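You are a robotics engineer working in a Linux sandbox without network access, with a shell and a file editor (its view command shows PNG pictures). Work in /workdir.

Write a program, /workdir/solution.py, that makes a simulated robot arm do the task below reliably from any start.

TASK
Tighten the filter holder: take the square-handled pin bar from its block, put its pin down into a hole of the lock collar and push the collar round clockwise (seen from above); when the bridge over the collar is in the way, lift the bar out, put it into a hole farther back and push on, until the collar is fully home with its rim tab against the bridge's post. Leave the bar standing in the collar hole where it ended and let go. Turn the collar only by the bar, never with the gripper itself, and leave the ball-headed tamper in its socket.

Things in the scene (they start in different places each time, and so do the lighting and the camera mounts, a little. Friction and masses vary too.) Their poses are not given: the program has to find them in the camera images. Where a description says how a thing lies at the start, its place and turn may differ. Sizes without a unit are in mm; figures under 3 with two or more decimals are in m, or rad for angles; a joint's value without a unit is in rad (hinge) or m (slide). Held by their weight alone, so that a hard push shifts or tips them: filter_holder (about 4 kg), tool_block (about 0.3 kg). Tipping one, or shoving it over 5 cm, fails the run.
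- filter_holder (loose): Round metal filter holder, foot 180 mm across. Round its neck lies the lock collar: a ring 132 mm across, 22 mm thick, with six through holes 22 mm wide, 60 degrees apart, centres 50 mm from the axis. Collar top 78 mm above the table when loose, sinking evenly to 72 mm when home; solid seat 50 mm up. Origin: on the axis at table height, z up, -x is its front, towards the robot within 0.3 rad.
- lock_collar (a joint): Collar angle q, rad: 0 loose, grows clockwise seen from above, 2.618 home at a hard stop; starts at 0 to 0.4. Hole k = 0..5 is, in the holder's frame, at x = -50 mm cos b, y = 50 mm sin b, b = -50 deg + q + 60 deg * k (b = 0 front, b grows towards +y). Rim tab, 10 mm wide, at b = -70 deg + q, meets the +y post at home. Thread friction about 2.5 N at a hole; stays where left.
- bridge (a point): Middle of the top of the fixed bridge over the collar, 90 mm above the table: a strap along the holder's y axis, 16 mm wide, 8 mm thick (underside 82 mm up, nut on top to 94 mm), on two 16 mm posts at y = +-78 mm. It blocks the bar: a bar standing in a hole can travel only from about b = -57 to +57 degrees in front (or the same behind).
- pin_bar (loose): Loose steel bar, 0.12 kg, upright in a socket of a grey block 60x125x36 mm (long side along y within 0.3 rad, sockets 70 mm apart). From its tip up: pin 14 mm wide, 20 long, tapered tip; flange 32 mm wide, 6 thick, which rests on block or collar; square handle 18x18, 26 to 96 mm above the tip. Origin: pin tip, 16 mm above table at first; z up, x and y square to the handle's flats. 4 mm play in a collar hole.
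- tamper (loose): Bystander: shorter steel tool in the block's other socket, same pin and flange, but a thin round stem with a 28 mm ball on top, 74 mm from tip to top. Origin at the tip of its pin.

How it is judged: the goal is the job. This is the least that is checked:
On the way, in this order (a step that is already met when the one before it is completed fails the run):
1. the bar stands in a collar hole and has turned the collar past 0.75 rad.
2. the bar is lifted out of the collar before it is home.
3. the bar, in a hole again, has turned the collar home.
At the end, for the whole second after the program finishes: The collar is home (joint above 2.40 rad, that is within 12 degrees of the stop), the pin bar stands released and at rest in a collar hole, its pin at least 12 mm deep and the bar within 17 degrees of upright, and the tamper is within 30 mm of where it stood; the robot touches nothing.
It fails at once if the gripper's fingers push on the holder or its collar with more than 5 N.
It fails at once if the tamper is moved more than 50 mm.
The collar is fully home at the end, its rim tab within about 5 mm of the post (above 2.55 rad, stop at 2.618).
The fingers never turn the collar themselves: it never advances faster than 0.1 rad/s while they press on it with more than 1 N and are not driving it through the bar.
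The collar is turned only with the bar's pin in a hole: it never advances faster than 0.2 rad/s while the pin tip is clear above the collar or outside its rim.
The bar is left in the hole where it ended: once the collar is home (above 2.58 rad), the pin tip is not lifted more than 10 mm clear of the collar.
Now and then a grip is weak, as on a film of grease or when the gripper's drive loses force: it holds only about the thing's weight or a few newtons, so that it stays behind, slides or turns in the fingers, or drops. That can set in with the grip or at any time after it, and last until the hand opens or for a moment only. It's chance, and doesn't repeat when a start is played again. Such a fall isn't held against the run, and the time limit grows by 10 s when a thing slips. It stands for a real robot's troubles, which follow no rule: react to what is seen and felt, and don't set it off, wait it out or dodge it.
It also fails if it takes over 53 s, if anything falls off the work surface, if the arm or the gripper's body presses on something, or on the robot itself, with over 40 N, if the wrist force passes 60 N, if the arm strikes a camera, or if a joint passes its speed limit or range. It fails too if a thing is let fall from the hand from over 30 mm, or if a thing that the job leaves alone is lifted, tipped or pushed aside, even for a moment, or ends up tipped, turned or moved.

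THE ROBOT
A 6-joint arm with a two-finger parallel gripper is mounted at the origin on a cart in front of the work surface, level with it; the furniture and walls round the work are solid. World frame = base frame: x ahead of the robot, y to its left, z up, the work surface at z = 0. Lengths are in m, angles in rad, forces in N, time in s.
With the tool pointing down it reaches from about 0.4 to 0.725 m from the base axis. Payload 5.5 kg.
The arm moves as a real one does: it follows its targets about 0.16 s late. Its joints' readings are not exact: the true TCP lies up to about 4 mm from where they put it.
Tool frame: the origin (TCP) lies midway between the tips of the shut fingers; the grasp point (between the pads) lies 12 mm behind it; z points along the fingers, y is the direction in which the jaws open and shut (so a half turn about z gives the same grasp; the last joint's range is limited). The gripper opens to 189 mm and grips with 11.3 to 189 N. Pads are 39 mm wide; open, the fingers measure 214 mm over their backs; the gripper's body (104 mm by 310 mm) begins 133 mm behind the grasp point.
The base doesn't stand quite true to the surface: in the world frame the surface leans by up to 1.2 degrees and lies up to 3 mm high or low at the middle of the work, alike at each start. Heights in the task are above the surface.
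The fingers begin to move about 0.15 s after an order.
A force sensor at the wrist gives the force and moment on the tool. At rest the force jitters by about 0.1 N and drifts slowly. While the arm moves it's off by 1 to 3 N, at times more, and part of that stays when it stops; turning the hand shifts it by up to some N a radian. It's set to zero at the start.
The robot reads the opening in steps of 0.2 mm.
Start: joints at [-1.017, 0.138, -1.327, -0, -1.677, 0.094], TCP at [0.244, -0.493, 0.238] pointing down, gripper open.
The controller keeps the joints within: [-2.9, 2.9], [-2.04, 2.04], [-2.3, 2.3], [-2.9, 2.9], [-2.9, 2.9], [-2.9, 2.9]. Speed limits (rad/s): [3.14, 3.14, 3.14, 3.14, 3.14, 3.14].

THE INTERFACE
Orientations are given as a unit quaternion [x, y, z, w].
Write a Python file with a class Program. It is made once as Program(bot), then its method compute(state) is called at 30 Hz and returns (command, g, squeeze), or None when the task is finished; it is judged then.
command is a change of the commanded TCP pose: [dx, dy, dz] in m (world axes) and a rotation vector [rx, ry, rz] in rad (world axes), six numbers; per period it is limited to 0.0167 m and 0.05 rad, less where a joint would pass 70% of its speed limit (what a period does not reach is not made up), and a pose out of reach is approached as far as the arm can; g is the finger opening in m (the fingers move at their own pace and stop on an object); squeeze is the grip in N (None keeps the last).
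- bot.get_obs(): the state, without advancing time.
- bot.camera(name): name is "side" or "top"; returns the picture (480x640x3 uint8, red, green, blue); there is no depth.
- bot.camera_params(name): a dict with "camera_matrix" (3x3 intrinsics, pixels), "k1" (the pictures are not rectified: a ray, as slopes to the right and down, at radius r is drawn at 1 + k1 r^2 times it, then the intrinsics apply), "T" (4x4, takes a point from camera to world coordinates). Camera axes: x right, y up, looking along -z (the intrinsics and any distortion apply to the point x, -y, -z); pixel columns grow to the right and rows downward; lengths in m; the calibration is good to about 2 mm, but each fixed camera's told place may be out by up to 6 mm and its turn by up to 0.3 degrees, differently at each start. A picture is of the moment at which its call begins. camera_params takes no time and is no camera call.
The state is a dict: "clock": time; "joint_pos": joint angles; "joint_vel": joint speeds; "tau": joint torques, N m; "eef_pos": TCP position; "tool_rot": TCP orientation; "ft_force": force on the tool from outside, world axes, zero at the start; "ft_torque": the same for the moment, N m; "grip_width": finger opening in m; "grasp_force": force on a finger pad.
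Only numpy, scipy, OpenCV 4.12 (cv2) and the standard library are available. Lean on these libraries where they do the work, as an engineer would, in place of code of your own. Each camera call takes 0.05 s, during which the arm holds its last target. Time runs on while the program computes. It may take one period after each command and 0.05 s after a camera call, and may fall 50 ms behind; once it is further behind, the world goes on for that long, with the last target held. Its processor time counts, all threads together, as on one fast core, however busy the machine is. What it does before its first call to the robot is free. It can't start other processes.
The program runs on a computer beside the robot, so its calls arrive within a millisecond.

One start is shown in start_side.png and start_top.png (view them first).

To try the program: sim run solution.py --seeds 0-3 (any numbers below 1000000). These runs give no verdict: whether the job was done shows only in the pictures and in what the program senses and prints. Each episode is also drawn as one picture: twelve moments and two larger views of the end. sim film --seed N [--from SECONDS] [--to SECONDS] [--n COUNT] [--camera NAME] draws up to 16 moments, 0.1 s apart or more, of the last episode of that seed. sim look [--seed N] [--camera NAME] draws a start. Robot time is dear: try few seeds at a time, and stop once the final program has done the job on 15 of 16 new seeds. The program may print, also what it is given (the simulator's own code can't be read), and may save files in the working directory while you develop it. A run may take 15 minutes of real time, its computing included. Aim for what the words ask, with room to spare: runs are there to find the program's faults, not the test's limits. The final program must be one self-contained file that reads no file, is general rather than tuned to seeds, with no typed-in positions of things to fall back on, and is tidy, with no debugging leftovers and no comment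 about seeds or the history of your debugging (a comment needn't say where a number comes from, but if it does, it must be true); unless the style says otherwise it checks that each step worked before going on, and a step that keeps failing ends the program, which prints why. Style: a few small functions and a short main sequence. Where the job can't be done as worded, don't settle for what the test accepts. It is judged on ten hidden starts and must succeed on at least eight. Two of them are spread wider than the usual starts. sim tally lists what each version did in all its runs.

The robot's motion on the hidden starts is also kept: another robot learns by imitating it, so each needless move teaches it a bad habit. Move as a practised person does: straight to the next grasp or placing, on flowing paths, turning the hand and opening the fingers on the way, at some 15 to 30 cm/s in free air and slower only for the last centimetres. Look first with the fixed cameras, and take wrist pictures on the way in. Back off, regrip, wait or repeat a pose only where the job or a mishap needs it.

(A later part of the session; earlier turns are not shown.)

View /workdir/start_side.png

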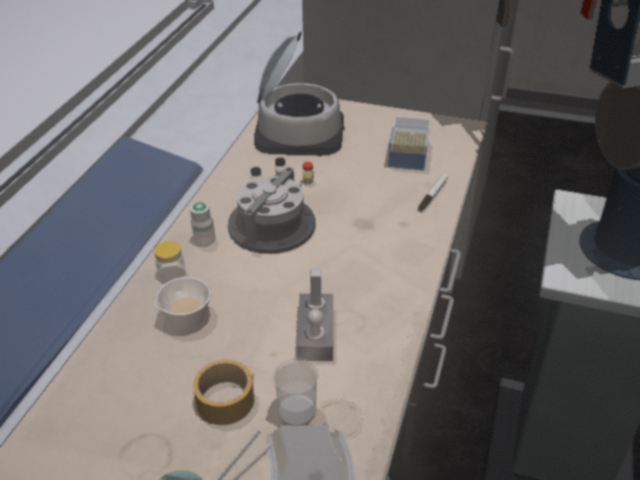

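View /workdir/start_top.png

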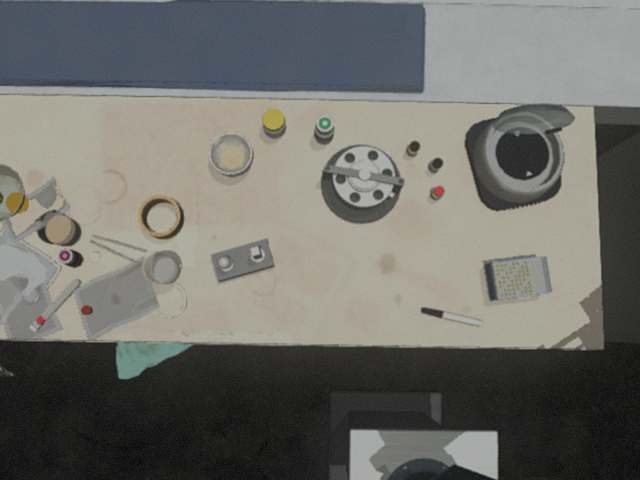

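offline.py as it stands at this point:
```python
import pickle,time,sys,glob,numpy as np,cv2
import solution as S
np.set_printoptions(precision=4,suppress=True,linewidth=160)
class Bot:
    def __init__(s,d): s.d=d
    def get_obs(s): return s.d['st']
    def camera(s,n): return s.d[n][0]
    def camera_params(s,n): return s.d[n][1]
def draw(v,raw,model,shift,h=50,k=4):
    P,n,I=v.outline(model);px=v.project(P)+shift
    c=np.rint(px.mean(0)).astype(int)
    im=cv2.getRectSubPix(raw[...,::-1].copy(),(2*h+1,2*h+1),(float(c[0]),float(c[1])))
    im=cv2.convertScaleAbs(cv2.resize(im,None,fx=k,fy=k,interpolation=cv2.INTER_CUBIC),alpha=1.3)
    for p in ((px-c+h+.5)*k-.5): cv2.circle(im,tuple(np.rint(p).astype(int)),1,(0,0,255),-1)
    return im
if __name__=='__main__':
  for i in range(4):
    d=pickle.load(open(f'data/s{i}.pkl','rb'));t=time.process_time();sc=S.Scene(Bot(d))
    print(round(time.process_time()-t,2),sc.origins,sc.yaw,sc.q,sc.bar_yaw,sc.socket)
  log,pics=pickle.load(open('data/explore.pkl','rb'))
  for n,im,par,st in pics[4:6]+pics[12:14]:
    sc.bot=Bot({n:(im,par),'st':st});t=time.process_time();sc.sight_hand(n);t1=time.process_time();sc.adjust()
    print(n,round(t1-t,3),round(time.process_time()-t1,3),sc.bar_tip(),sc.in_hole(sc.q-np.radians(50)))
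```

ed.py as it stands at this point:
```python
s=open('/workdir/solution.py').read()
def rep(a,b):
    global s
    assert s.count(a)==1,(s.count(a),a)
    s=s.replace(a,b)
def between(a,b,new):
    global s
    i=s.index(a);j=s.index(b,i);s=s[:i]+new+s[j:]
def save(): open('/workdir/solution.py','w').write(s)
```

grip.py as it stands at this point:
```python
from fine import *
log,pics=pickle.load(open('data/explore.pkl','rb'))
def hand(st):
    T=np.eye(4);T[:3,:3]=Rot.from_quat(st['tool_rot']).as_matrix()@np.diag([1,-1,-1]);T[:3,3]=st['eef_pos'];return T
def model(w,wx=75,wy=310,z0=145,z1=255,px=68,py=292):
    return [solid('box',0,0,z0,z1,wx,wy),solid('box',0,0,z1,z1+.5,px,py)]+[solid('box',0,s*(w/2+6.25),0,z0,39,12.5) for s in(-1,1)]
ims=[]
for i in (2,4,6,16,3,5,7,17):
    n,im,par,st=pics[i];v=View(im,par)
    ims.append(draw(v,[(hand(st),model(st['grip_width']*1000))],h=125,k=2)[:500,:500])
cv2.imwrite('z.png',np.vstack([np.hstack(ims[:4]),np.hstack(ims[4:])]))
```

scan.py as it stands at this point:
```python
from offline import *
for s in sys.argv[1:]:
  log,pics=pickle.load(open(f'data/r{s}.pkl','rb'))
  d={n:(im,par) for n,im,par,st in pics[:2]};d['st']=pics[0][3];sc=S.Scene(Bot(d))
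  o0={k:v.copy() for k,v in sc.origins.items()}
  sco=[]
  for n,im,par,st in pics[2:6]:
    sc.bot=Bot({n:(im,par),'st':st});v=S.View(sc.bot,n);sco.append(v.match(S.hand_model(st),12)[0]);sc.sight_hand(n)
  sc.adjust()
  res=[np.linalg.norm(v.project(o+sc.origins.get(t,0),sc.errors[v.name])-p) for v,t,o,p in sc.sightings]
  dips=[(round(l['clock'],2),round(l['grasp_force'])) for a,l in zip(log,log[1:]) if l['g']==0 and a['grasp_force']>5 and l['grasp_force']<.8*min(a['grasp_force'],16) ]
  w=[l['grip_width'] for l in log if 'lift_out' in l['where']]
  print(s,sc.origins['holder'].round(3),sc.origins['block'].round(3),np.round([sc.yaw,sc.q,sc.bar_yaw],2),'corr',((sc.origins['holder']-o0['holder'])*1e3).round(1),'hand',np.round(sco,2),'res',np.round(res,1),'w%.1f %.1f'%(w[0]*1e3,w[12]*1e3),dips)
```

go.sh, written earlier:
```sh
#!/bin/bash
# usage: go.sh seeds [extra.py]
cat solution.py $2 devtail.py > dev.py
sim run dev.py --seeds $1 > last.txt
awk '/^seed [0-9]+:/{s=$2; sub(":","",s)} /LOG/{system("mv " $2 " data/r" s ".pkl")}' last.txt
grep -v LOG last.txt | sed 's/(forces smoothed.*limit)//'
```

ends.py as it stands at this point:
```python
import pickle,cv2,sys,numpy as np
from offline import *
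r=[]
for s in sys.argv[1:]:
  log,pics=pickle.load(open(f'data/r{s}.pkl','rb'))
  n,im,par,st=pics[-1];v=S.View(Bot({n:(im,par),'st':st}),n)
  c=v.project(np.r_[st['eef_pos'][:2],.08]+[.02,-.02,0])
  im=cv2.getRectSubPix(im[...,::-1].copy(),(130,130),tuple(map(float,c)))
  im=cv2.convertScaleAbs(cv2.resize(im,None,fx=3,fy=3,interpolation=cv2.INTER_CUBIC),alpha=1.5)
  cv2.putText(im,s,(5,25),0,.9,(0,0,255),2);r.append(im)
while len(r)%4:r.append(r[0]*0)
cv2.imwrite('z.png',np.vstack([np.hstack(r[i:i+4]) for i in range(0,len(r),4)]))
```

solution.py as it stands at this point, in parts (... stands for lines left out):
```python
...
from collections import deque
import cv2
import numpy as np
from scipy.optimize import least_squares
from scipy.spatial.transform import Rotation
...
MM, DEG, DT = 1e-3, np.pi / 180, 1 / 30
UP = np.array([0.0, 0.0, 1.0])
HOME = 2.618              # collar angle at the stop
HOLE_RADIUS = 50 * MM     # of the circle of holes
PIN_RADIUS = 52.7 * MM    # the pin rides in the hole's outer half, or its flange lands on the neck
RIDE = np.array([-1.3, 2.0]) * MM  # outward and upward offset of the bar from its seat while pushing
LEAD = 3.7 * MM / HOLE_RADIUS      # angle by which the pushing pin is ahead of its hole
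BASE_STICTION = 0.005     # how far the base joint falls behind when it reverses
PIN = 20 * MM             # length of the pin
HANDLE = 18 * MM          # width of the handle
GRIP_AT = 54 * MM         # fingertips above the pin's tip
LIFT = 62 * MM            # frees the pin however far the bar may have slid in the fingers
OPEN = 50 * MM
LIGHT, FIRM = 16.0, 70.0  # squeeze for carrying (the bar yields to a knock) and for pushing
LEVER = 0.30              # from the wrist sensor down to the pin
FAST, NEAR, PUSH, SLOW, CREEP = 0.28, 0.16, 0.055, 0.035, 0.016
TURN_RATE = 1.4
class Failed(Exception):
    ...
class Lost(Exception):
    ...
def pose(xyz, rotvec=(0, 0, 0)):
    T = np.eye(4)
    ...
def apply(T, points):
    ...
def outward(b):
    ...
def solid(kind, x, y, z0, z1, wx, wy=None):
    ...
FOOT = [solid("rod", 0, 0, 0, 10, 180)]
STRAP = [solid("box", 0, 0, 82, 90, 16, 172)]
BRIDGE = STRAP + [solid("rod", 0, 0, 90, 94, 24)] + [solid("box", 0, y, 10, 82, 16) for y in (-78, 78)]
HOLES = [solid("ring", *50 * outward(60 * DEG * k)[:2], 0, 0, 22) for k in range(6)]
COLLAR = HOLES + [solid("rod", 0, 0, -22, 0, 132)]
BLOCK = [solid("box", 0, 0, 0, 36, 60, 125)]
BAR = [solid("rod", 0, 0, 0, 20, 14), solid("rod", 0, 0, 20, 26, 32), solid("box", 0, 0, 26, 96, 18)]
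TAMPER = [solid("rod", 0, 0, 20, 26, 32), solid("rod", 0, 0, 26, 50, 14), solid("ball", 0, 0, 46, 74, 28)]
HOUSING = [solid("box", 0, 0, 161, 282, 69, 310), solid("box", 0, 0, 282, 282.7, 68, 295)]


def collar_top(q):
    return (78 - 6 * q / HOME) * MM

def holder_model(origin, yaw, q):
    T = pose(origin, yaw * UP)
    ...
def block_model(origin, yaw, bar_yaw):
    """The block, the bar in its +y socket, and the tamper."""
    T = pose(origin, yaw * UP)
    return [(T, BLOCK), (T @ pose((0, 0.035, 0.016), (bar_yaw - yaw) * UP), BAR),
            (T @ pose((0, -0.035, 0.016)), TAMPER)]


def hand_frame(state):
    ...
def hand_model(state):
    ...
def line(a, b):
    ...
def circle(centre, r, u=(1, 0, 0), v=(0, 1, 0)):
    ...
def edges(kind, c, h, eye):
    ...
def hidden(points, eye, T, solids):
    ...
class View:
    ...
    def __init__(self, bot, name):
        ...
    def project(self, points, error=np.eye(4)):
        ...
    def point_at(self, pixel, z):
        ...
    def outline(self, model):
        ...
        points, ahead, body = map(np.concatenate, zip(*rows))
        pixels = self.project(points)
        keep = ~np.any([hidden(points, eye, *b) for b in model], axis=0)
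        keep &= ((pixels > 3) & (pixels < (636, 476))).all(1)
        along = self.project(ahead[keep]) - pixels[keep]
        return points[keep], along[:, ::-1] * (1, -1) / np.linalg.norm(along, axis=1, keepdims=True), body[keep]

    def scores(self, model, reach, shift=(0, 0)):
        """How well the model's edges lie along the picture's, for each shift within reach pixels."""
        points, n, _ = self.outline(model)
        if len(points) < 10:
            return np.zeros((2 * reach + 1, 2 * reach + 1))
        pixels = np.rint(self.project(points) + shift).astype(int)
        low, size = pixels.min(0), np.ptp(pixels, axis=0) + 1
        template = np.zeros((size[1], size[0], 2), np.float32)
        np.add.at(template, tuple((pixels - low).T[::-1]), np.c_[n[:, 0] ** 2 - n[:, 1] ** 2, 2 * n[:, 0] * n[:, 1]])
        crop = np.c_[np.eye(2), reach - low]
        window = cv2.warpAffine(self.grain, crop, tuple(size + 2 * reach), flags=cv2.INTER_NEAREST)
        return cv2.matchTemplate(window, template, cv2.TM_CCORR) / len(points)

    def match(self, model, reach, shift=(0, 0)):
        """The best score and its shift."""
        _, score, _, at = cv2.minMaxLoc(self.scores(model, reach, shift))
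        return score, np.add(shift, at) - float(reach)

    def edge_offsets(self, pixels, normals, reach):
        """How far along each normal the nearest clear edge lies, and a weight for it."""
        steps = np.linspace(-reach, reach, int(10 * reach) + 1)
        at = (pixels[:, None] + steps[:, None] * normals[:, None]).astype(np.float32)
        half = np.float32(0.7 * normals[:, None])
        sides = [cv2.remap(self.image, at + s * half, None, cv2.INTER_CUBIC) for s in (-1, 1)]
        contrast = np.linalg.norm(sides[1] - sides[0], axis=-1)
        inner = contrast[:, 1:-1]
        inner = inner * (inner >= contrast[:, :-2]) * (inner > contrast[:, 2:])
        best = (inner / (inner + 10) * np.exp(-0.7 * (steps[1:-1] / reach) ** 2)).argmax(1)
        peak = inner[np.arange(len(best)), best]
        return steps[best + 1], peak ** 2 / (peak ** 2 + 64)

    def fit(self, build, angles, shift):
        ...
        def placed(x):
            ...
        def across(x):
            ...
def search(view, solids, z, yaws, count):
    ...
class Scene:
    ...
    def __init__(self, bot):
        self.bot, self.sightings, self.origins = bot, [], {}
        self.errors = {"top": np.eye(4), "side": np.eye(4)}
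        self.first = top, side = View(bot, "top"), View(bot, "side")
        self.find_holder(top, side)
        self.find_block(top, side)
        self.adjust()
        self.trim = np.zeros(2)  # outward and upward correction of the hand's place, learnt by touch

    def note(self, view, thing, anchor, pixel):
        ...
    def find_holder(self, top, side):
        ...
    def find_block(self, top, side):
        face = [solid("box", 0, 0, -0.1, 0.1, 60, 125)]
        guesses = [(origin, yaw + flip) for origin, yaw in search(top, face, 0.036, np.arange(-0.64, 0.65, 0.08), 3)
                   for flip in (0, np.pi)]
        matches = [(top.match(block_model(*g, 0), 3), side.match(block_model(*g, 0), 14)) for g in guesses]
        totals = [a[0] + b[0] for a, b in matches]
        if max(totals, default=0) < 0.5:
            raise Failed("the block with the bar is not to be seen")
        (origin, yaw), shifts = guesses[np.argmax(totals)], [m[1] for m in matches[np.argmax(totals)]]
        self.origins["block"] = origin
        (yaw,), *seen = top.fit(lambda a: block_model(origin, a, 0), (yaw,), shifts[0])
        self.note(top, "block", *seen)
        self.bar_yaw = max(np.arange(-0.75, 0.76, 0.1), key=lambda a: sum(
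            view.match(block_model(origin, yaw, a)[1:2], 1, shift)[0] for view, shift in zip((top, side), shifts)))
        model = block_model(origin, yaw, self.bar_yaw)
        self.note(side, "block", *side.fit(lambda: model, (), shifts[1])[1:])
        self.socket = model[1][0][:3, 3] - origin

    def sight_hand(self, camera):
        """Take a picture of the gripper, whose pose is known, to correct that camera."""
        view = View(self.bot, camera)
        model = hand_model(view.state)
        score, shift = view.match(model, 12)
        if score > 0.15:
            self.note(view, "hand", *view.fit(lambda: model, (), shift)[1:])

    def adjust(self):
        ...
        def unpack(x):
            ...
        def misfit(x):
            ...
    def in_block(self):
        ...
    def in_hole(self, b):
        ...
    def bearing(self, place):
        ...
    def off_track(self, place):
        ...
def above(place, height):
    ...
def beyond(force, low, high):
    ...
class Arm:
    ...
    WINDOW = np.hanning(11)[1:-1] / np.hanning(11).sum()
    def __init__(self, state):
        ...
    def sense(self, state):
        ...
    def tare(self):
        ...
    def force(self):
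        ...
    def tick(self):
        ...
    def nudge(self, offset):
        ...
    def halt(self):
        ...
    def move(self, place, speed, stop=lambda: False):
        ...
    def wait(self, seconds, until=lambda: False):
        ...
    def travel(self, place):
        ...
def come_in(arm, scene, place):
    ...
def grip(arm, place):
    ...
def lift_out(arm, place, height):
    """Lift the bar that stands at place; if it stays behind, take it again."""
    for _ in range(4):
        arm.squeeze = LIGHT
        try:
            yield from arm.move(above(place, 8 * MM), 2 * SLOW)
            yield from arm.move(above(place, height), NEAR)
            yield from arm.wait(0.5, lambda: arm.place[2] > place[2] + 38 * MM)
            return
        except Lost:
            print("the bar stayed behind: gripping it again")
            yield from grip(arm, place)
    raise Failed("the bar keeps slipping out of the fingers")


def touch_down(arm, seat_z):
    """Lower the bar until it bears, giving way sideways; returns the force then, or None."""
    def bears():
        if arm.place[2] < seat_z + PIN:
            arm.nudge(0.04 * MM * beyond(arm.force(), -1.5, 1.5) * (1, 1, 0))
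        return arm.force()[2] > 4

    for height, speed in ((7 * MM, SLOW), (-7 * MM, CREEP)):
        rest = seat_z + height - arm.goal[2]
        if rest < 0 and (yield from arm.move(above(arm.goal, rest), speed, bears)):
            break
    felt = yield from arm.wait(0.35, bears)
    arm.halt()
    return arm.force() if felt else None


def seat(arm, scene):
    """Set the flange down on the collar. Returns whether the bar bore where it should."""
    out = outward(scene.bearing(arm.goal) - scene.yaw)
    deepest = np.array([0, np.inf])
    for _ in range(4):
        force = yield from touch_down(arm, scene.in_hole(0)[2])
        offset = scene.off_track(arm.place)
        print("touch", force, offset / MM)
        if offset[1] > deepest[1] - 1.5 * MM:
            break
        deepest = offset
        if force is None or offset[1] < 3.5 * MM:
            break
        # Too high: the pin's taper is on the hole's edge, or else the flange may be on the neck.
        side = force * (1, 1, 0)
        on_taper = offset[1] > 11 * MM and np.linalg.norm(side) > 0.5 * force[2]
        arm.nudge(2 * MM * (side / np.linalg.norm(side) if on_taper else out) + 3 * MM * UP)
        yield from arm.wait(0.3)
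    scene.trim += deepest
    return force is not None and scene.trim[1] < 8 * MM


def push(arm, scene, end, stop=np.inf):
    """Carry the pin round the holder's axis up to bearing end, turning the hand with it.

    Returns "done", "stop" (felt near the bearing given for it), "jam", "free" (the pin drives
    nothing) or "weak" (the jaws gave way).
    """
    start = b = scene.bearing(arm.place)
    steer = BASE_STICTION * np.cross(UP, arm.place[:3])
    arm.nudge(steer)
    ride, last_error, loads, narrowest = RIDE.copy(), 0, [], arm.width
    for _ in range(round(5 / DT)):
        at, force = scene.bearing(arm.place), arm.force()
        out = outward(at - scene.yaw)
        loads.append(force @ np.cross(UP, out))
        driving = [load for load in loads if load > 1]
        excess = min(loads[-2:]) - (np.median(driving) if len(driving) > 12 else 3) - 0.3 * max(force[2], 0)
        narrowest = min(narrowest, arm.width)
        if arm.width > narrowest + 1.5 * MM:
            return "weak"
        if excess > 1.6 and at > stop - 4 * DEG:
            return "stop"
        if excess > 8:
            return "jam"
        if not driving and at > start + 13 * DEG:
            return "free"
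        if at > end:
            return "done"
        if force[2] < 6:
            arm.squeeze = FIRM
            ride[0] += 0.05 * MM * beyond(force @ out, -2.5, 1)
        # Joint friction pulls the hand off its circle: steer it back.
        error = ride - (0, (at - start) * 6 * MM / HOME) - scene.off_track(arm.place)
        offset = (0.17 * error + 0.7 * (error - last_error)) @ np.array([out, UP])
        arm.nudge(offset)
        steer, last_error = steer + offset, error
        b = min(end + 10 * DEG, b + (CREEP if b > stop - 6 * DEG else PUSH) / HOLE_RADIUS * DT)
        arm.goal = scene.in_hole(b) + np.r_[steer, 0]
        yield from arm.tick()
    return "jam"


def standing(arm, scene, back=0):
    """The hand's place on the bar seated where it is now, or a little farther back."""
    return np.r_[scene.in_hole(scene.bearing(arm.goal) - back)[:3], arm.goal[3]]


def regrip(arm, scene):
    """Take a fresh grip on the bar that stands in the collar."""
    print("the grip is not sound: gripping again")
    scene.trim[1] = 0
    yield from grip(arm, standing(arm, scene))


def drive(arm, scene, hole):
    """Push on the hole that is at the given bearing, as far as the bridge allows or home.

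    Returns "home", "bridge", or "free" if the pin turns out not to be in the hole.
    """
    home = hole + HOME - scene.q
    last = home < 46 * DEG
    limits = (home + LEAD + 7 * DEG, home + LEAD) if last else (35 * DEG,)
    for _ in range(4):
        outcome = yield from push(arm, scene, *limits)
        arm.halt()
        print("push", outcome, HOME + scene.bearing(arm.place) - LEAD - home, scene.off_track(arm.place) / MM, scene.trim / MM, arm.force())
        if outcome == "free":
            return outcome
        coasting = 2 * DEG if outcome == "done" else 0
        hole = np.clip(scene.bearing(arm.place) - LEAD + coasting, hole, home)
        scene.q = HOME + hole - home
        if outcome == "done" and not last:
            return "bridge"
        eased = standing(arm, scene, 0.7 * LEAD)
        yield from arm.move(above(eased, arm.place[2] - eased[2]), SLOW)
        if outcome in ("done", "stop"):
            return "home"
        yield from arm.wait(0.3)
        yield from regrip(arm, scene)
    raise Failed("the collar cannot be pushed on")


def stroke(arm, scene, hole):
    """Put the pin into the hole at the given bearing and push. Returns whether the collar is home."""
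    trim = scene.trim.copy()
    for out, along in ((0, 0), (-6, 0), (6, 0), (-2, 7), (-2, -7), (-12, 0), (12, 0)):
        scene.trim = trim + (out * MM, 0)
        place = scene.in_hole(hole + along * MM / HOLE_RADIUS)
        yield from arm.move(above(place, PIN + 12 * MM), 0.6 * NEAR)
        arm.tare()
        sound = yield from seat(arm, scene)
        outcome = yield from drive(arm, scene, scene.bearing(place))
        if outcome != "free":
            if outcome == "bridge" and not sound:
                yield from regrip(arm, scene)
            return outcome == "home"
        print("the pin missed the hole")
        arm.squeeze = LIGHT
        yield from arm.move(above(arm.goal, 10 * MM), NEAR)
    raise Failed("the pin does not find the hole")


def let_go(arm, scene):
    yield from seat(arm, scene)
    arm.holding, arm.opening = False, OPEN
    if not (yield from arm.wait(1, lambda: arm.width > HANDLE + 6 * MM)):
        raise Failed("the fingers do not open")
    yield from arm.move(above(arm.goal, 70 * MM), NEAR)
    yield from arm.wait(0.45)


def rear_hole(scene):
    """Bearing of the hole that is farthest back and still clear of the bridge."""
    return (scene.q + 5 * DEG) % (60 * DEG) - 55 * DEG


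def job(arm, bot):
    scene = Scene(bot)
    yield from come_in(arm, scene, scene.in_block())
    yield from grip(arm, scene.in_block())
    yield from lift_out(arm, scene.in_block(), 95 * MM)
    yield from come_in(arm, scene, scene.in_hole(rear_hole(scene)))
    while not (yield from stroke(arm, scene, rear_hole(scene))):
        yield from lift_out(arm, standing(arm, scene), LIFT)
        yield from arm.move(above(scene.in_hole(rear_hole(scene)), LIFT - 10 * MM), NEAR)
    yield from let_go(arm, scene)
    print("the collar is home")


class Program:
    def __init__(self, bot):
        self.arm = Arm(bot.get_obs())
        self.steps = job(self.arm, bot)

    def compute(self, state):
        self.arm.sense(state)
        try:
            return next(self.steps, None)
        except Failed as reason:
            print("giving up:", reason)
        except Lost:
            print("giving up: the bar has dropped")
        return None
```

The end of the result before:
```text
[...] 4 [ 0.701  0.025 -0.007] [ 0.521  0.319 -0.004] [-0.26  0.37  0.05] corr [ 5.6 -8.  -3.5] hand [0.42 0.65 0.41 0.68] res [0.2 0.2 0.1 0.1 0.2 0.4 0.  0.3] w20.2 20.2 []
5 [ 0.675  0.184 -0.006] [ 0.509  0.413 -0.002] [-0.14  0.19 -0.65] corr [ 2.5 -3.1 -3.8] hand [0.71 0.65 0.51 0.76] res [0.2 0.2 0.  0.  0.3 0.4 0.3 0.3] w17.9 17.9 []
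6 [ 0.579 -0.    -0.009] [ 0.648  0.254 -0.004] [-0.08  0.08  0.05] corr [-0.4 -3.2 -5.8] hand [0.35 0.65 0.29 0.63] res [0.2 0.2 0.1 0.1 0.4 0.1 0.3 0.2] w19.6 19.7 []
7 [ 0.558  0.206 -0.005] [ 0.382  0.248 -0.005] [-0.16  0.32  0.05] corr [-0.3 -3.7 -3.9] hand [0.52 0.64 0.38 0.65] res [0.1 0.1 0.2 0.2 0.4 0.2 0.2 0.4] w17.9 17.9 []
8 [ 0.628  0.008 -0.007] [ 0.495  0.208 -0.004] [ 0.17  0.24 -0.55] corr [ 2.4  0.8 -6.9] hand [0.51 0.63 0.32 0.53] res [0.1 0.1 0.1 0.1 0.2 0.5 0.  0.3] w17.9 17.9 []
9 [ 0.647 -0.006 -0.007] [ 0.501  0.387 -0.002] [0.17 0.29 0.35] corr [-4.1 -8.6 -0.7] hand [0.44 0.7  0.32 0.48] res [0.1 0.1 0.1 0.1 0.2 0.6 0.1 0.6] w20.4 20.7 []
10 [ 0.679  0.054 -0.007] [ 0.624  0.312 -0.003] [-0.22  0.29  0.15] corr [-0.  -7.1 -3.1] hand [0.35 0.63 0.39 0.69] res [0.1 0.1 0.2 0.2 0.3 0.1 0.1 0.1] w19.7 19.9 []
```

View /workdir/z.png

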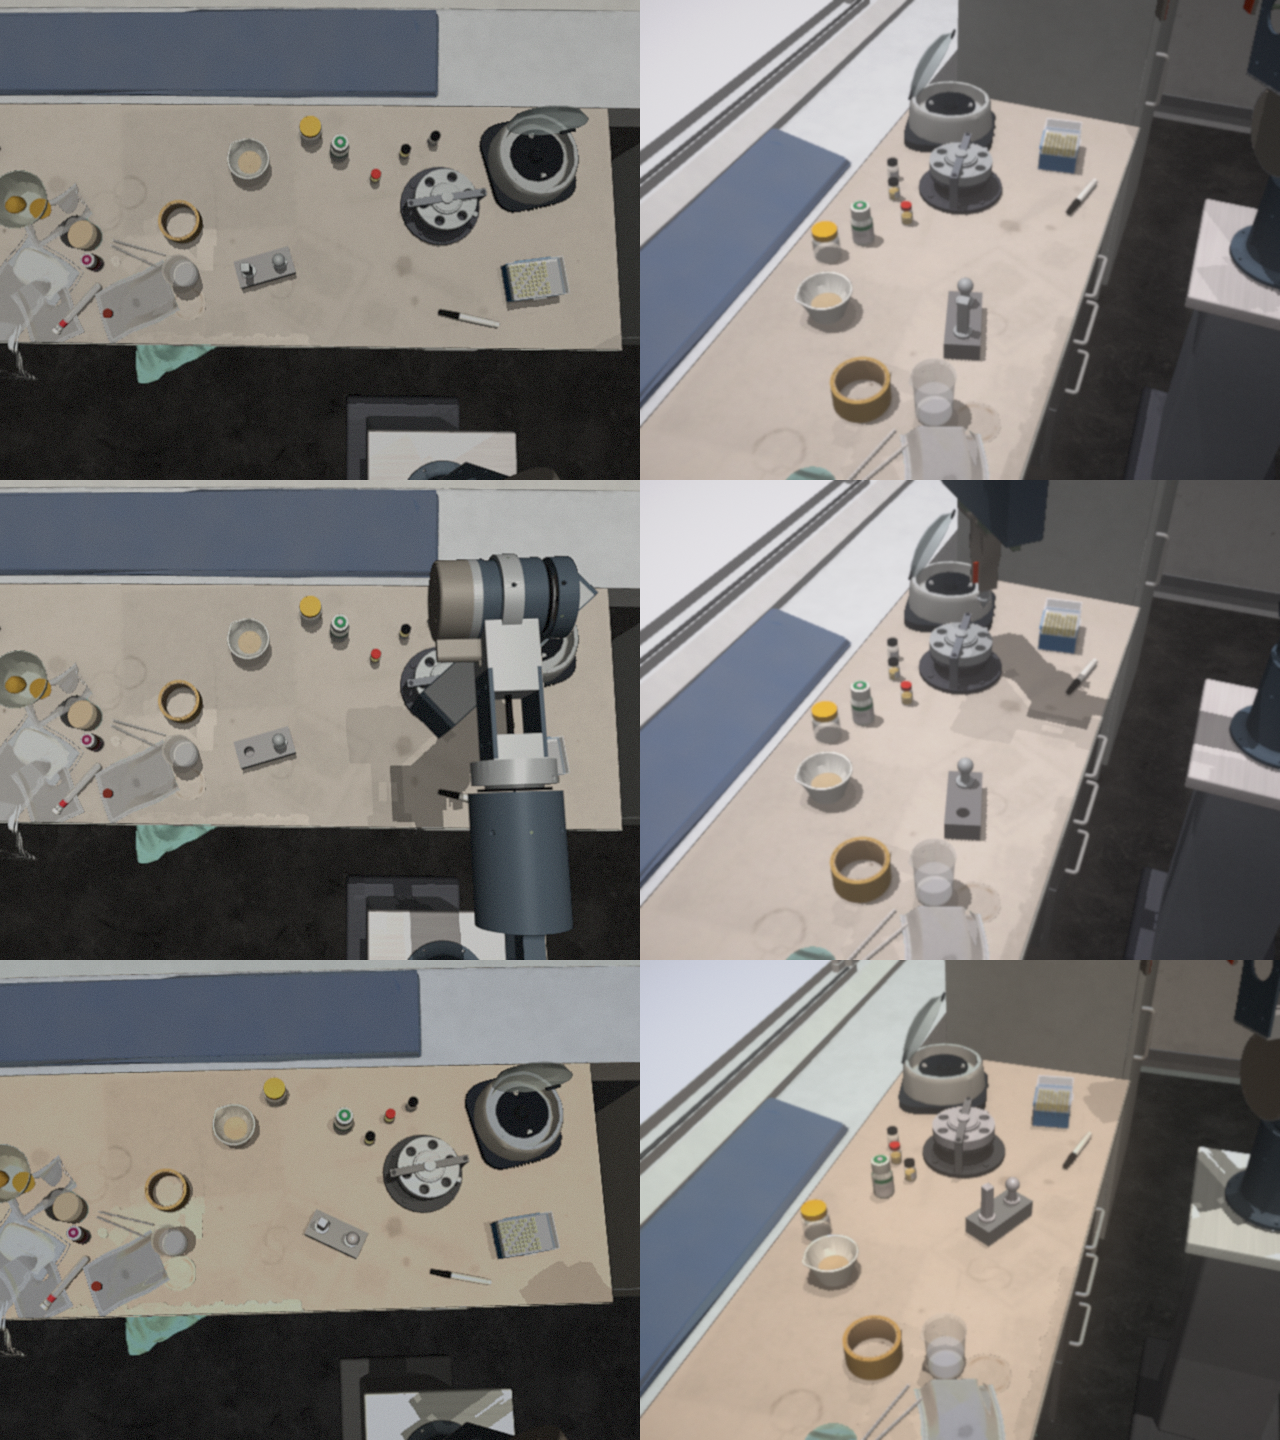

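```bash
cd /workdir; cat > yawtest.py <<'E'
from offline import *
def load(s):
  log,pics=pickle.load(open(f'data/r{s}.pkl','rb'))
  d={n:(im,par) for n,im,par,st in pics[:2]};d['st']=pics[0][3];return log,d,S.Scene(Bot(d))
def sub(v,model,shift,sat):
    P,n,_=v.outline(model);px=v.project(P)+shift
    g=np.arange(-1,1.01,.25);sh=np.array([(a,b) for a in g for b in g])
    at=(px[None]+sh[:,None]).astype(np.float32);h=np.float32(.6*n)[None];t=h[...,::-1]*np.float32([1,-1])
    f=lambda h:np.linalg.norm(cv2.remap(v.image,at+h,None,cv2.INTER_CUBIC)-cv2.remap(v.image,at-h,None,cv2.INTER_CUBIC),axis=-1)
    c,a=f(h),f(t);s=((c-a)/(np.hypot(c,a)+sat)).mean(1)
    return s.max(),shift+sh[s.argmax()]
if __name__=='__main__':
 ims=[]
 for s in sys.argv[1:]:
  log,d,sc=load(s);o=sc.origins['block']+sc.socket;A=np.arange(-.78,.78,.04);tot=0;txt=[];shs=[]
  for v in sc.first:
    sh=v.project(o+.05*S.UP,sc.errors[v.name])-v.project(o+.05*S.UP)
    sol=[S.solid('box',0,0,95.9,96,18)] if v.name=='top' else S.BAR[2:]
    r=[sub(v,[(S.pose(o,a*S.UP),sol)],sh,15) for a in A];c=np.array([x[0] for x in r]);tot=tot+c;txt.append((A[c.argmax()].round(2),np.ptp(c).round(2)));shs.append([x[1] for x in r])
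  k=tot.argmax();w=[l['grip_width'] for l in log if l['grasp_force']>0]
  print(s,'used %.2f'%sc.bar_yaw,np.array(txt).ravel(),'sum %.2f'%A[k],np.round(w[:3],4))
  for v,sh in zip(sc.first,shs):
    m=[(S.pose(o,A[k]*S.UP),[S.solid('box',0,0,95.9,96,18)])]
    ims+= [np.vstack([draw(v,d[v.name][0],m,sh[k],11,10)])]
 while len(ims)%8: ims.append(ims[0]*0)
 cv2.imwrite('z.png',np.vstack([np.hstack(ims[i:i+8]) for i in range(0,len(ims),8)]))
E
python3 yawtest.py 0 1 2 3 4 5 6 7 8 9 10
python3 - <<'E'
from offline import *
_,p=pickle.load(open('data/r9.pkl','rb'))
V=[S.View(Bot({n:(im,par),'st':st}),n) for n,im,par,st in p[:2]]
from scipy.optimize import least_squares
r=least_squares(lambda x:np.r_[V[0].project(x)-(570,122),V[1].project(x)-(312,31)],[.7,-.2,.2]);print(r.x,r.fun)
E
```

View /workdir/z.png

```text
0 used -0.25 [-0.18  0.4  -0.1   0.18] sum -0.18 [0.0178 0.0178 0.0178]
1 used -0.25 [-0.38  0.13  0.1   0.07] sum -0.38 [0.0182 0.0182 0.0182]
2 used -0.05 [-0.22  0.4  -0.14  0.17] sum -0.18 [0.0269 0.0178 0.018 ]
3 used 0.05 [-0.02  0.27  0.14  0.23] sum 0.06 [0.0178 0.0178 0.0178]
4 used 0.05 [-0.22  0.36 -0.22  0.09] sum -0.22 [0.0202 0.0202 0.0202]
5 used -0.65 [-0.58  0.31 -0.66  0.11] sum -0.58 [0.0178 0.0178 0.0178]
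6 used 0.05 [-0.14  0.36 -0.06  0.11] sum -0.14 [0.0196 0.0196 0.0196]
7 used 0.05 [0.06 0.3  0.06 0.33] sum 0.06 [0.0178 0.0178 0.0178]
8 used -0.55 [-0.58  0.39 -0.7   0.13] sum -0.62 [0.0178 0.0178 0.0178]
9 used 0.35 [0.02 0.45 0.22 0.22] sum 0.10 [0.0204 0.0204 0.0204]
10 used 0.15 [-0.06  0.33  0.26  0.1 ] sum -0.02 [0.0269 0.0197 0.0197]
[ 0.7623 -0.2173  0.2277] [ 0.8003  3.3474 -3.7454 -0.9818]
```

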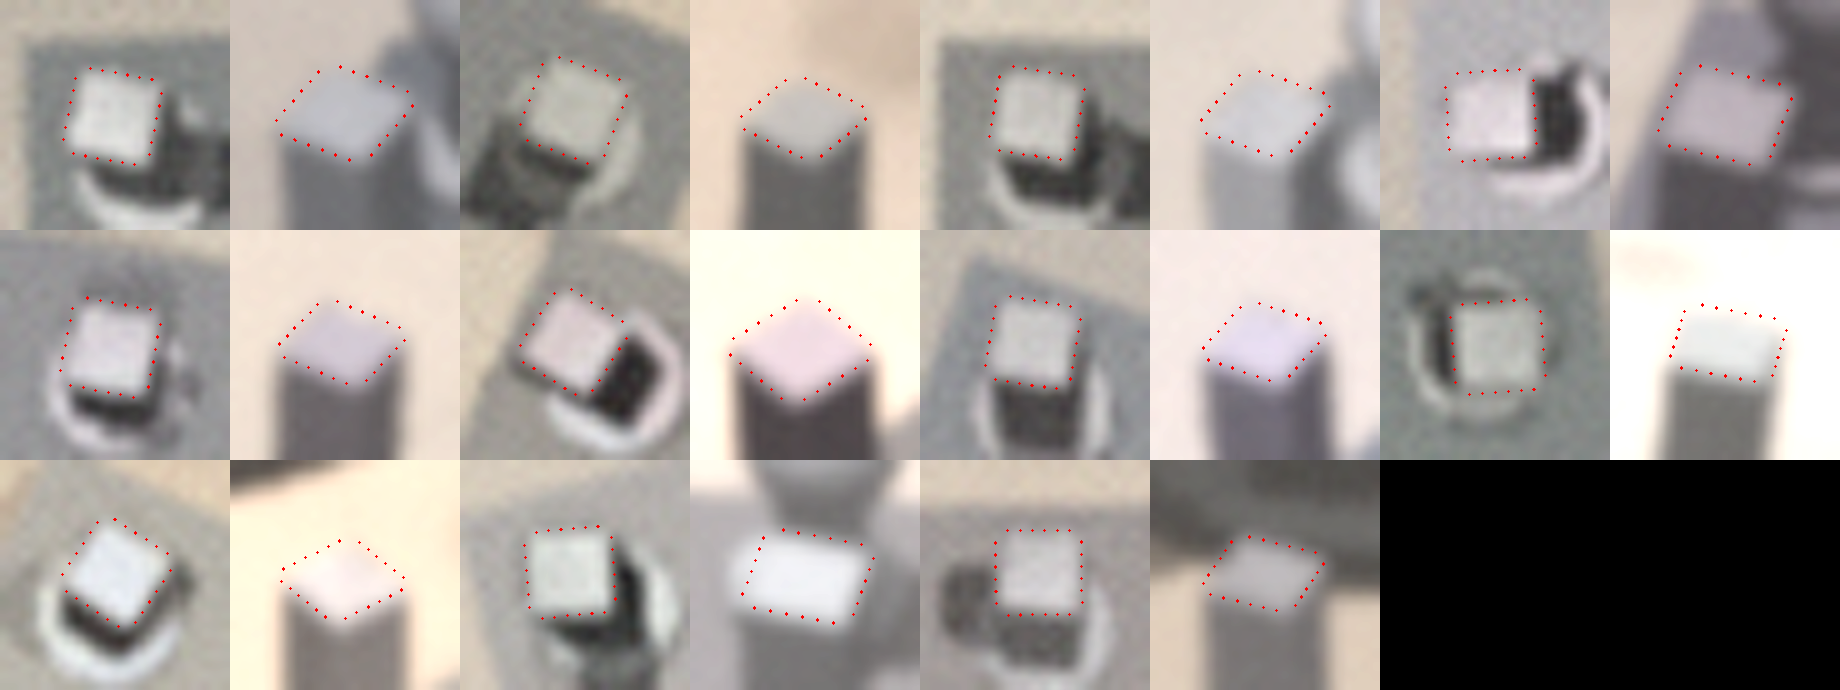

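```bash
cd /workdir; python3 - <<'E'
from ed import *
rep('''        self.bar_yaw = max(np.arange(-0.75, 0.76, 0.1), key=lambda a: sum(
            view.match(block_model(origin, yaw, a)[1:2], 1, shift)[0] for view, shift in zip((top, side), shifts)))
        model = block_model(origin, yaw, self.bar_yaw)
        self.note(side, "block", *side.fit(lambda: model, (), shifts[1])[1:])
        self.socket = model[1][0][:3, 3] - origin
''','''        self.socket = apply(pose((0, 0, 0), yaw * UP), SOCKET)
        shift = seen[1] - top.project(seen[0])
        self.bar_yaw = max(np.arange(-0.78, 0.78, 0.06), key=lambda a: top.fine_score(
            [(pose(origin + self.socket, a * UP), HANDLE_END)], shift))
        model = block_model(origin, yaw, self.bar_yaw)
        self.note(side, "block", *side.fit(lambda: model, (), shifts[1])[1:])
''')
rep('''    return [(T, BLOCK), (T @ pose((0, 0.035, 0.016), (bar_yaw - yaw) * UP), BAR),
            (T @ pose((0, -0.035, 0.016)), TAMPER)]''','''    return [(T, BLOCK), (T @ pose(SOCKET, (bar_yaw - yaw) * UP), BAR), (T @ pose(SOCKET * (1, -1, 1)), TAMPER)]''')
rep('''TAMPER = [''','''HANDLE_END = [solid("box", 0, 0, 95.8, 96, 18)]
SOCKET = np.array([0, 35, 16]) * MM
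TAMPER = [''')
rep('''    def edge_offsets(self''','''    def fine_score(self, model, shift):
        """A score for a small shape: its best over sub-pixel shifts."""
        points, n, _ = self.outline(model)
        at = self.project(points) + shift + np.mgrid[-1:1.1:0.25, -1:1.1:0.25].reshape(2, -1, 1).transpose(1, 2, 0)
        across, along = self.contrast(at, n), self.contrast(at, n[:, ::-1] * (1, -1))
        return ((across - along) / (np.hypot(across, along) + 15)).mean(1).max()

    def contrast(self, pixels, directions):
        a, b = (cv2.remap(self.image, np.float32(pixels + s * directions), None, cv2.INTER_CUBIC) for s in (-0.7, 0.7))
        return np.linalg.norm(a - b, axis=-1)

    def edge_offsets(self''')
between('        at = (pixels[:, None] + steps','        inner = contrast[:, 1:-1]','''        contrast = self.contrast(pixels[:, None] + steps[:, None] * normals[:, None], normals[:, None])
''')
rep('''        score, shift = view.match(model, 12)
''','''        middle = apply(model[0][0], HOUSING[0][1])
        expected = view.project(middle, self.errors[camera]) - view.project(middle)
        seen_before = any(v.name == camera and thing == "hand" for v, thing, *_ in self.sightings)
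        score, shift = view.match(model, 3 if seen_before else 12, expected)
''')
rep('''self.first = top, side''','''top, side''')
between('def seat(arm','class Program','''def seat(arm, scene):
    """Set the flange down on the collar and learn the hand's place from that.

    Returns whether the bar bore where it should, as it does unless it has slid in the fingers.
    """
    out = outward(scene.bearing(arm.goal) - scene.yaw)
    deepest, probed = np.array([0, np.inf]), False
    for _ in range(5):
        force = yield from touch_down(arm, scene.in_hole(0)[2])
        offset = scene.off_track(arm.place)
        print("touch", force, offset / MM)
        if offset[1] < deepest[1] - 1.5 * MM:
            deepest = offset
        if force is None or offset[1] < 3.5 * MM:
            break
        side = force * (1, 1, 0) - max(force @ out, 0) * out
        if np.linalg.norm(side) > 0.5 * force[2] and not probed:  # the taper is on the hole's edge
            arm.nudge(1.5 * MM * (side / np.linalg.norm(side) + UP))
            yield from arm.wait(0.3)
        elif not probed:  # the flange may be on the neck: go out to the hole's wall
            probed = True
            arm.nudge(3 * MM * UP)
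            yield from arm.move(arm.goal + np.r_[4 * MM * out, 0], CREEP)
            yield from arm.wait(0.3, lambda: arm.force() @ out < -1)
            arm.halt()
        else:
            break
    scene.trim += deepest
    return force is not None and scene.trim[1] < 8 * MM


def push(arm, scene, hole, target):
    """Push the collar to the target angle, turning the hand with it and keeping scene.q up to date.

    The hole's bearing is q + hole. Returns "done", "jam", "free" (the pin drives nothing) or
    "weak" (the jaws gave way).
    """
    start = b = scene.bearing(arm.place)
    end = target + hole + LEAD
    steer = BASE_STICTION * np.cross(UP, arm.place[:3])
    arm.nudge(steer)
    ride, last_error, loads, narrowest = RIDE.copy(), 0, [], arm.width
    for _ in range(round(5 / DT)):
        at, force = scene.bearing(arm.place), arm.force()
        out = outward(at - scene.yaw)
        loads.append(force @ np.cross(UP, out))
        driving = [load for load in loads if load > 0.8]
        excess = min(loads[-2:]) - (np.median(driving) if len(driving) > 12 else 3) - 0.3 * max(force[2], 0)
        narrowest = min(narrowest, arm.width)
        if arm.width > narrowest + 1.5 * MM:
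            return "weak"
        if at > start + 13 * DEG and max(loads[-6:]) < 0.8:
            return "free"
        if loads[-1] > 0.8 and force[2] < 6:
            scene.q = at - LEAD - hole
        if scene.q > target or (excess > 1.6 and scene.q > HOME - 4 * DEG):
            return "done"
        if excess > 8:
            return "jam"
        if force[2] < 6:
            arm.squeeze = FIRM
            ride[0] += 0.05 * MM * beyond(force @ out, -2.5, 1)
        # Joint friction pulls the hand off its circle: steer it back.
        error = ride - scene.off_track(arm.place)
        offset = (0.17 * error + 0.7 * (error - last_error)) @ np.array([out, UP])
        arm.nudge(offset)
        steer, last_error = steer + offset, error
        speed = CREEP if b > HOME + hole + LEAD - 6 * DEG else PUSH
        b = min(end + 10 * DEG, b + speed / HOLE_RADIUS * DT)
        arm.goal = scene.in_hole(b) + np.r_[steer, 0]
        yield from arm.tick()
    return "jam"


def standing(arm, scene, back=0):
    """The hand's place on the bar seated where it is now, or a little farther back."""
    return np.r_[scene.in_hole(scene.bearing(arm.goal) - back)[:3], arm.goal[3]]


def ease_off(arm, scene):
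    """Take the pin's load off the wall of its hole."""
    place = standing(arm, scene, 0.7 * LEAD)
    yield from arm.move(above(place, arm.goal[2] - place[2]), SLOW)


def regrip(arm, scene):
    """Take a fresh grip on the bar that stands in the collar."""
    print("the grip is not sound: gripping again")
    yield from ease_off(arm, scene)
    yield from arm.wait(0.2)
    scene.trim[1] = 0
    yield from grip(arm, standing(arm, scene))


def drive(arm, scene, hole):
    """Push as far as the bridge allows, or home. Returns False if the pin is not in the hole."""
    target = HOME + 7 * DEG if HOME + hole < 46 * DEG else 32 * DEG - hole
    for _ in range(4):
        outcome = yield from push(arm, scene, hole, target)
        arm.halt()
        print("push", outcome, scene.q, scene.off_track(arm.place) / MM, scene.trim / MM, arm.force())
        if outcome == "done" and target < HOME:
            scene.q += 2 * DEG  # the arm runs on a little
        if outcome in ("done", "free"):
            return outcome == "done"
        yield from regrip(arm, scene)
    raise Failed("the collar cannot be pushed on")


def stroke(arm, scene, hole):
    """Put the pin into the hole whose bearing is q + hole, and push."""
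    trim = scene.trim.copy()
    height = PIN + 12 * MM
    for out, along in ((0, 0), (-7, 0), (8, 0), (-2, 7), (-2, -7), (-14, 0), (15, 0)):
        scene.trim = trim + (out * MM, 0)
        yield from arm.move(above(scene.in_hole(scene.q + hole + along * MM / HOLE_RADIUS), height), 0.6 * NEAR)
        arm.tare()
        sound = yield from seat(arm, scene)
        if (yield from drive(arm, scene, hole)):
            if not sound and not at_home(scene):
                yield from regrip(arm, scene)
            return
        print("the pin missed the hole")
        arm.squeeze, height = LIGHT, max(height, scene.trim[1] - trim[1] + 10 * MM)
        yield from arm.move(above(arm.goal, 8 * MM), NEAR)
    raise Failed("the pin does not find the hole")


def let_go(arm, scene):
    """Leave the bar standing on its flange, and draw the fingers up clear of it."""
    yield from ease_off(arm, scene)
    yield from seat(arm, scene)
    arm.holding, arm.opening = False, OPEN
    if not (yield from arm.wait(1, lambda: arm.width > HANDLE + 6 * MM)):
        raise Failed("the fingers do not open")
    yield from arm.move(above(arm.goal, 70 * MM), NEAR)
    yield from arm.wait(0.45)


def rear_hole(scene):
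    """Bearing, less q, of the hole that is farthest back and still clear of the bridge."""
    return -50 * DEG - (scene.q + 5 * DEG) // (60 * DEG) * 60 * DEG


def at_home(scene):
    return scene.q > HOME - 4 * DEG


def pick_up_dropped(arm, scene):
    """Go on after a drop, which is possible if the bar fell into the hole below the hand."""
    scene.trim[1] = 0
    place = scene.in_hole(scene.q + rear_hole(scene))
    if np.linalg.norm((arm.place - place)[:2]) > 8 * MM:
        raise Failed("the bar has dropped, and not into a hole")
    print("the bar dropped over the hole: gripping it again")
    yield from grip(arm, place)
    if not (yield from drive(arm, scene, rear_hole(scene))):
        raise Failed("the dropped bar is not in the hole")


def job(arm, bot):
    scene = Scene(bot)
    yield from come_in(arm, scene, scene.in_block())
    yield from grip(arm, scene.in_block())
    for count in range(4):
        hole = rear_hole(scene)
        try:
            if count == 0:
                yield from lift_out(arm, scene.in_block(), 95 * MM)
                yield from come_in(arm, scene, scene.in_hole(scene.q + hole))
            else:
                yield from lift_out(arm, standing(arm, scene), LIFT)
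                yield from arm.move(above(scene.in_hole(scene.q + hole), LIFT - 10 * MM), NEAR)
            yield from stroke(arm, scene, hole)
        except Lost:
            yield from pick_up_dropped(arm, scene)
        if at_home(scene):
            yield from let_go(arm, scene)
            print("the collar is home")
            return
    raise Failed("the collar does not come home")


''')
rep('''        except Lost:
            print("giving up: the bar has dropped")
''','''        except Lost:
            print("giving up: the bar is out of the fingers")
''')
rep("scores(self, model, reach, shift=(0, 0))","scores(self, model, reach, shift=(0, 0))")
save()
E
python3 scan.py 0 1 2 3 4 5 6 7 8 9 10 | cut -c1-170
cat > inject.py <<'E'

# development only: imitate grip troubles by overriding the finger order / spoiling the estimate
import os as _os
_Q = Program
class Program(_Q):
    def compute(s, st):
        r = super().compute(st)
        if r is None: return r
        g, names = s.steps, []
        while g is not None and getattr(g, 'gi_frame', None): names.append(g.gi_code.co_name); g = g.gi_yieldfrom
        L = s.steps.gi_frame.f_locals; sc = L['scene']; n = L.get('count', -1); arm = s.arm
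        if not hasattr(s, 'mode'):
            s.mode = min(MODES, key=lambda m: abs(m[0] - sc.origins['holder'][1]))[1]; s.m = {}; print('MODE', s.mode)
        c, w, f = r
        def pulse(key, cond, ticks):
            if cond and key not in s.m: s.m[key] = ticks; print('inject', key, round(st['clock'], 2))
            if s.m.get(key, 0) > 0: s.m[key] -= 1; return True
        z = sc.off_track(arm.place)[1]
        if 'behind' in s.mode:
            if pulse('b%d' % n, 'lift_out' in names, 14) and w == 0: w = 0.0205
        if 'slide' in s.mode and pulse('s%d' % n, 'touch_down' in names and z < 60e-3 and n < 2, SLIDE): w = 0.0185
        if 'pry' in s.mode and pulse('p%d' % n, 'push' in names and sc.bearing(arm.place) > 0.1, 12) and w == 0: w = 0.021
        if 'drop' in s.mode and pulse('d%d' % n, 'touch_down' in names and z < 75e-3 and n == 0, 5): w = 0.0195
        if 'off' in s.mode and 'stroke' in names and n == 0 and 'o' not in s.m:
            s.m['o'] = 1; d = np.r_[OFF[s.mode], 0] * MM; sc.origins['holder'] = sc.origins['holder'] + d; arm.nudge(d); s.m['d'] = d
        if 'off' in s.mode and 'touch_down' in names and 'o2' not in s.m:
            s.m['o2'] = 1; arm.nudge(sc.in_hole(sc.q + L['hole'])[:3] * (1, 1, 0) - arm.goal[:3] * (1, 1, 0))
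        return c, w, f
SLIDE = 2
OFF = {'off_in': (4.5, 0), 'off_out': (-5, 0), 'off_far': (-9, -3)}
E
(cat inject.py; echo "MODES=[(.156,'behind'),(.123,'slide'),(.092,'pry'),(.03,'off_in')]") > inj1.py; ./go.sh 0,1,2,4 inj1.py;python3 ends.py 0 1 2 4
```

View /workdir/z.png

```text
0 [ 0.685  0.151 -0.006] [ 0.575  0.389 -0.   ] [-0.31  0.21 -0.18] corr [-0.5 -5.5 -0.6] hand [0.46 0.6  0.44 0.64] res [0.2 0.2 0.1 0.1 0.1 0.1 0.2 0.1] w17.9 17.9 []
1 [ 0.668  0.116 -0.005] [ 0.5    0.275 -0.003] [ 0.27  0.17 -0.42] corr [ 4.3 -7.3 -4.6] hand [0.53 0.66 0.36 0.57] res [0.2 0.2 0.1 0.1 0.4 0.1 0.4 0.2] w18.2 18.5 []
2 [ 0.529  0.086 -0.007] [ 0.586  0.305 -0.002] [-0.25  0.27 -0.24] corr [-6.  -6.3 -2.6] hand [0.37 0.66 0.36 0.84] res [0.2 0.2 0.  0.  0.  0.1 0.3 0.1] w18.0 18.2 []
3 [ 0.515  0.097 -0.007] [ 0.426  0.421 -0.002] [0.05 0.26 0.  ] corr [-0.8  1.2 -6. ] hand [0.53 0.63 0.3  0.56] res [0.3 0.3 0.1 0.  0.6 0.4 0.8 0.6] w17.9 17.9 []
4 [ 0.7    0.026 -0.007] [ 0.52   0.319 -0.003] [-0.26  0.37 -0.24] corr [ 5.4 -7.9 -3.4] hand [0.42 0.65 0.41 0.68] res [0.2 0.2 0.1 0.1 0.2 0.4 0.1 0.3] w20.2 20.2 []
5 [ 0.675  0.184 -0.006] [ 0.509  0.413 -0.002] [-0.14  0.19 -0.6 ] corr [ 2.5 -3.1 -4. ] hand [0.71 0.65 0.51 0.76] res [0.2 0.2 0.  0.  0.3 0.4 0.3 0.3] w17.9 17.9 []
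6 [ 0.579 -0.    -0.009] [ 0.648  0.254 -0.005] [-0.08  0.08 -0.18] corr [-0.3 -3.2 -5.8] hand [0.35 0.65 0.29 0.63] res [0.2 0.2 0.1 0.1 0.4 0.1 0.3 0.1] w19.6 19.7 []
7 [ 0.558  0.206 -0.005] [ 0.381  0.248 -0.005] [-0.16  0.32  0.06] corr [-0.4 -3.6 -3.9] hand [0.52 0.64 0.38 0.65] res [0.1 0.1 0.2 0.2 0.2 0.2 0.1 0.4] w17.9 17.9 []
8 [ 0.628  0.008 -0.007] [ 0.495  0.209 -0.004] [ 0.17  0.24 -0.6 ] corr [ 2.4  0.9 -6.8] hand [0.51 0.63 0.32 0.53] res [0.1 0.1 0.1 0.1 0.1 0.5 0.  0.4] w17.9 17.9 []
9 [ 0.647 -0.006 -0.007] [ 0.501  0.387 -0.002] [0.17 0.29 0.06] corr [-4.  -8.5 -0.6] hand [0.44 0.7  0.32 0.48] res [0.1 0.1 0.1 0.1 0.2 0.6 0.1 0.6] w20.4 20.7 []
10 [ 0.679  0.054 -0.006] [ 0.624  0.312 -0.003] [-0.22  0.29 -0.06] corr [-0.1 -7.2 -3.1] hand [0.35 0.63 0.39 0.69] res [0.1 0.1 0.2 0.1 0.3 0.1 0.1 0.1] w19.7 19.9 []
seed 0: ran (7.65 s, 0.55 s of it while the program computed)
  peaks : {'wrist_N': 10.42, 'joint_speed': 0.29}
  printed:
    MODE behind
    inject b0 5.58
    giving up: the bar has dropped, and not into a hole
seed 1: ran (18.75 s, 0.58 s of it while the program computed)
  peaks : {'wrist_N': 24.4, 'joint_speed': 0.59}
  printed:
    MODE slide
    inject s0 7.18
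    touch [-1.86 -1.96  8.67] [-0.   18.89]
    touch [-0.39  2.07  6.14] [ 2.06 18.27]
    push done 1.458434389558969 [-1.28  1.34] [-0.   18.89] [-4.94 -3.17 -0.63]
    the grip is not sound: gripping again
    inject s1 12.68
    touch [0.27 0.11 8.14] [-0.38 15.7 ]
    touch [ 1.75 -0.23 12.49] [ 1.58 14.61]
    push done 2.7402948975340804 [1.51 2.02] [-0.38 15.7 ] [-2.56 -2.18 -1.55]
    touch [-5.58  4.53  5.42] [1.03 0.72]
    the collar is home
seed 2: ran (20.83 s, 0.57 s of it while the program computed)
  peaks : {'wrist_N': 34.1, 'joint_speed': 0.48}
  printed:
    MODE pry
    touch [-1.04 -0.19  5.8 ] [0.02 3.99]
    touch [1.95 0.71 9.59] [0.3  3.58]
    inject p0 10.03
    push weak 1.0564517461166016 [-1.42  1.79] [0.02 3.99] [-0.54 -0.64  1.4 ]
    the grip is not sound: gripping again
    push done 1.5673846975518655 [-1.33  2.69] [0.02 0.  ] [-5.2   2.67  5.63]
    touch [-1.01  0.22  5.78] [-0.03  7.13]
    touch [ 2.26  0.78 10.63] [0.38 6.57]
    inject p1 15.7
    push weak 2.100376146519335 [-0.48  2.05] [-0.01  7.13] [-0.07 -0.39  1.53]
    the grip is not sound: gripping again
    push done 2.563506130312935 [-0.69  1.48] [-0.01  0.  ] [-8.58 -5.36  9.54]
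    touch [-7.1  -3.63  9.6 ] [-0.65  1.42]
    the collar is home
seed 4: ran (19.25 s, 0.55 s of it while the program computed)
  peaks : {'wrist_N': 20.86, 'joint_speed': 0.49}
  printed:
    MODE off_in
    touch [-2.65 -0.35  7.97] [0.05 7.01]
    touch [-3.98 -0.8   8.99] [ 2.82 -0.56]
    push done 1.435740214939366 [-0.49  1.91] [ 2.82 -0.56] [-0.82 -5.95 -2.66]
    touch [-1.64  3.15  6.27] [-0.18  9.5 ]
    touch [-1.01  0.02  5.16] [-1.21  0.73]
    push done 2.5490457329542244 [-1.54  1.61] [1.61 0.17] [-3.91 -7.59 -0.2 ]
    touch [1.08 0.28 4.78] [-0.47  0.82]
    the collar is home
seed 0 drawn, picture: /workdir/pics/film_25_0.png
seed 1 drawn, picture: /workdir/pics/film_25_1.png
seed 2 drawn, picture: /workdir/pics/film_25_2.png
seed 4 drawn, picture: /workdir/pics/film_25_4.png
4 run
```

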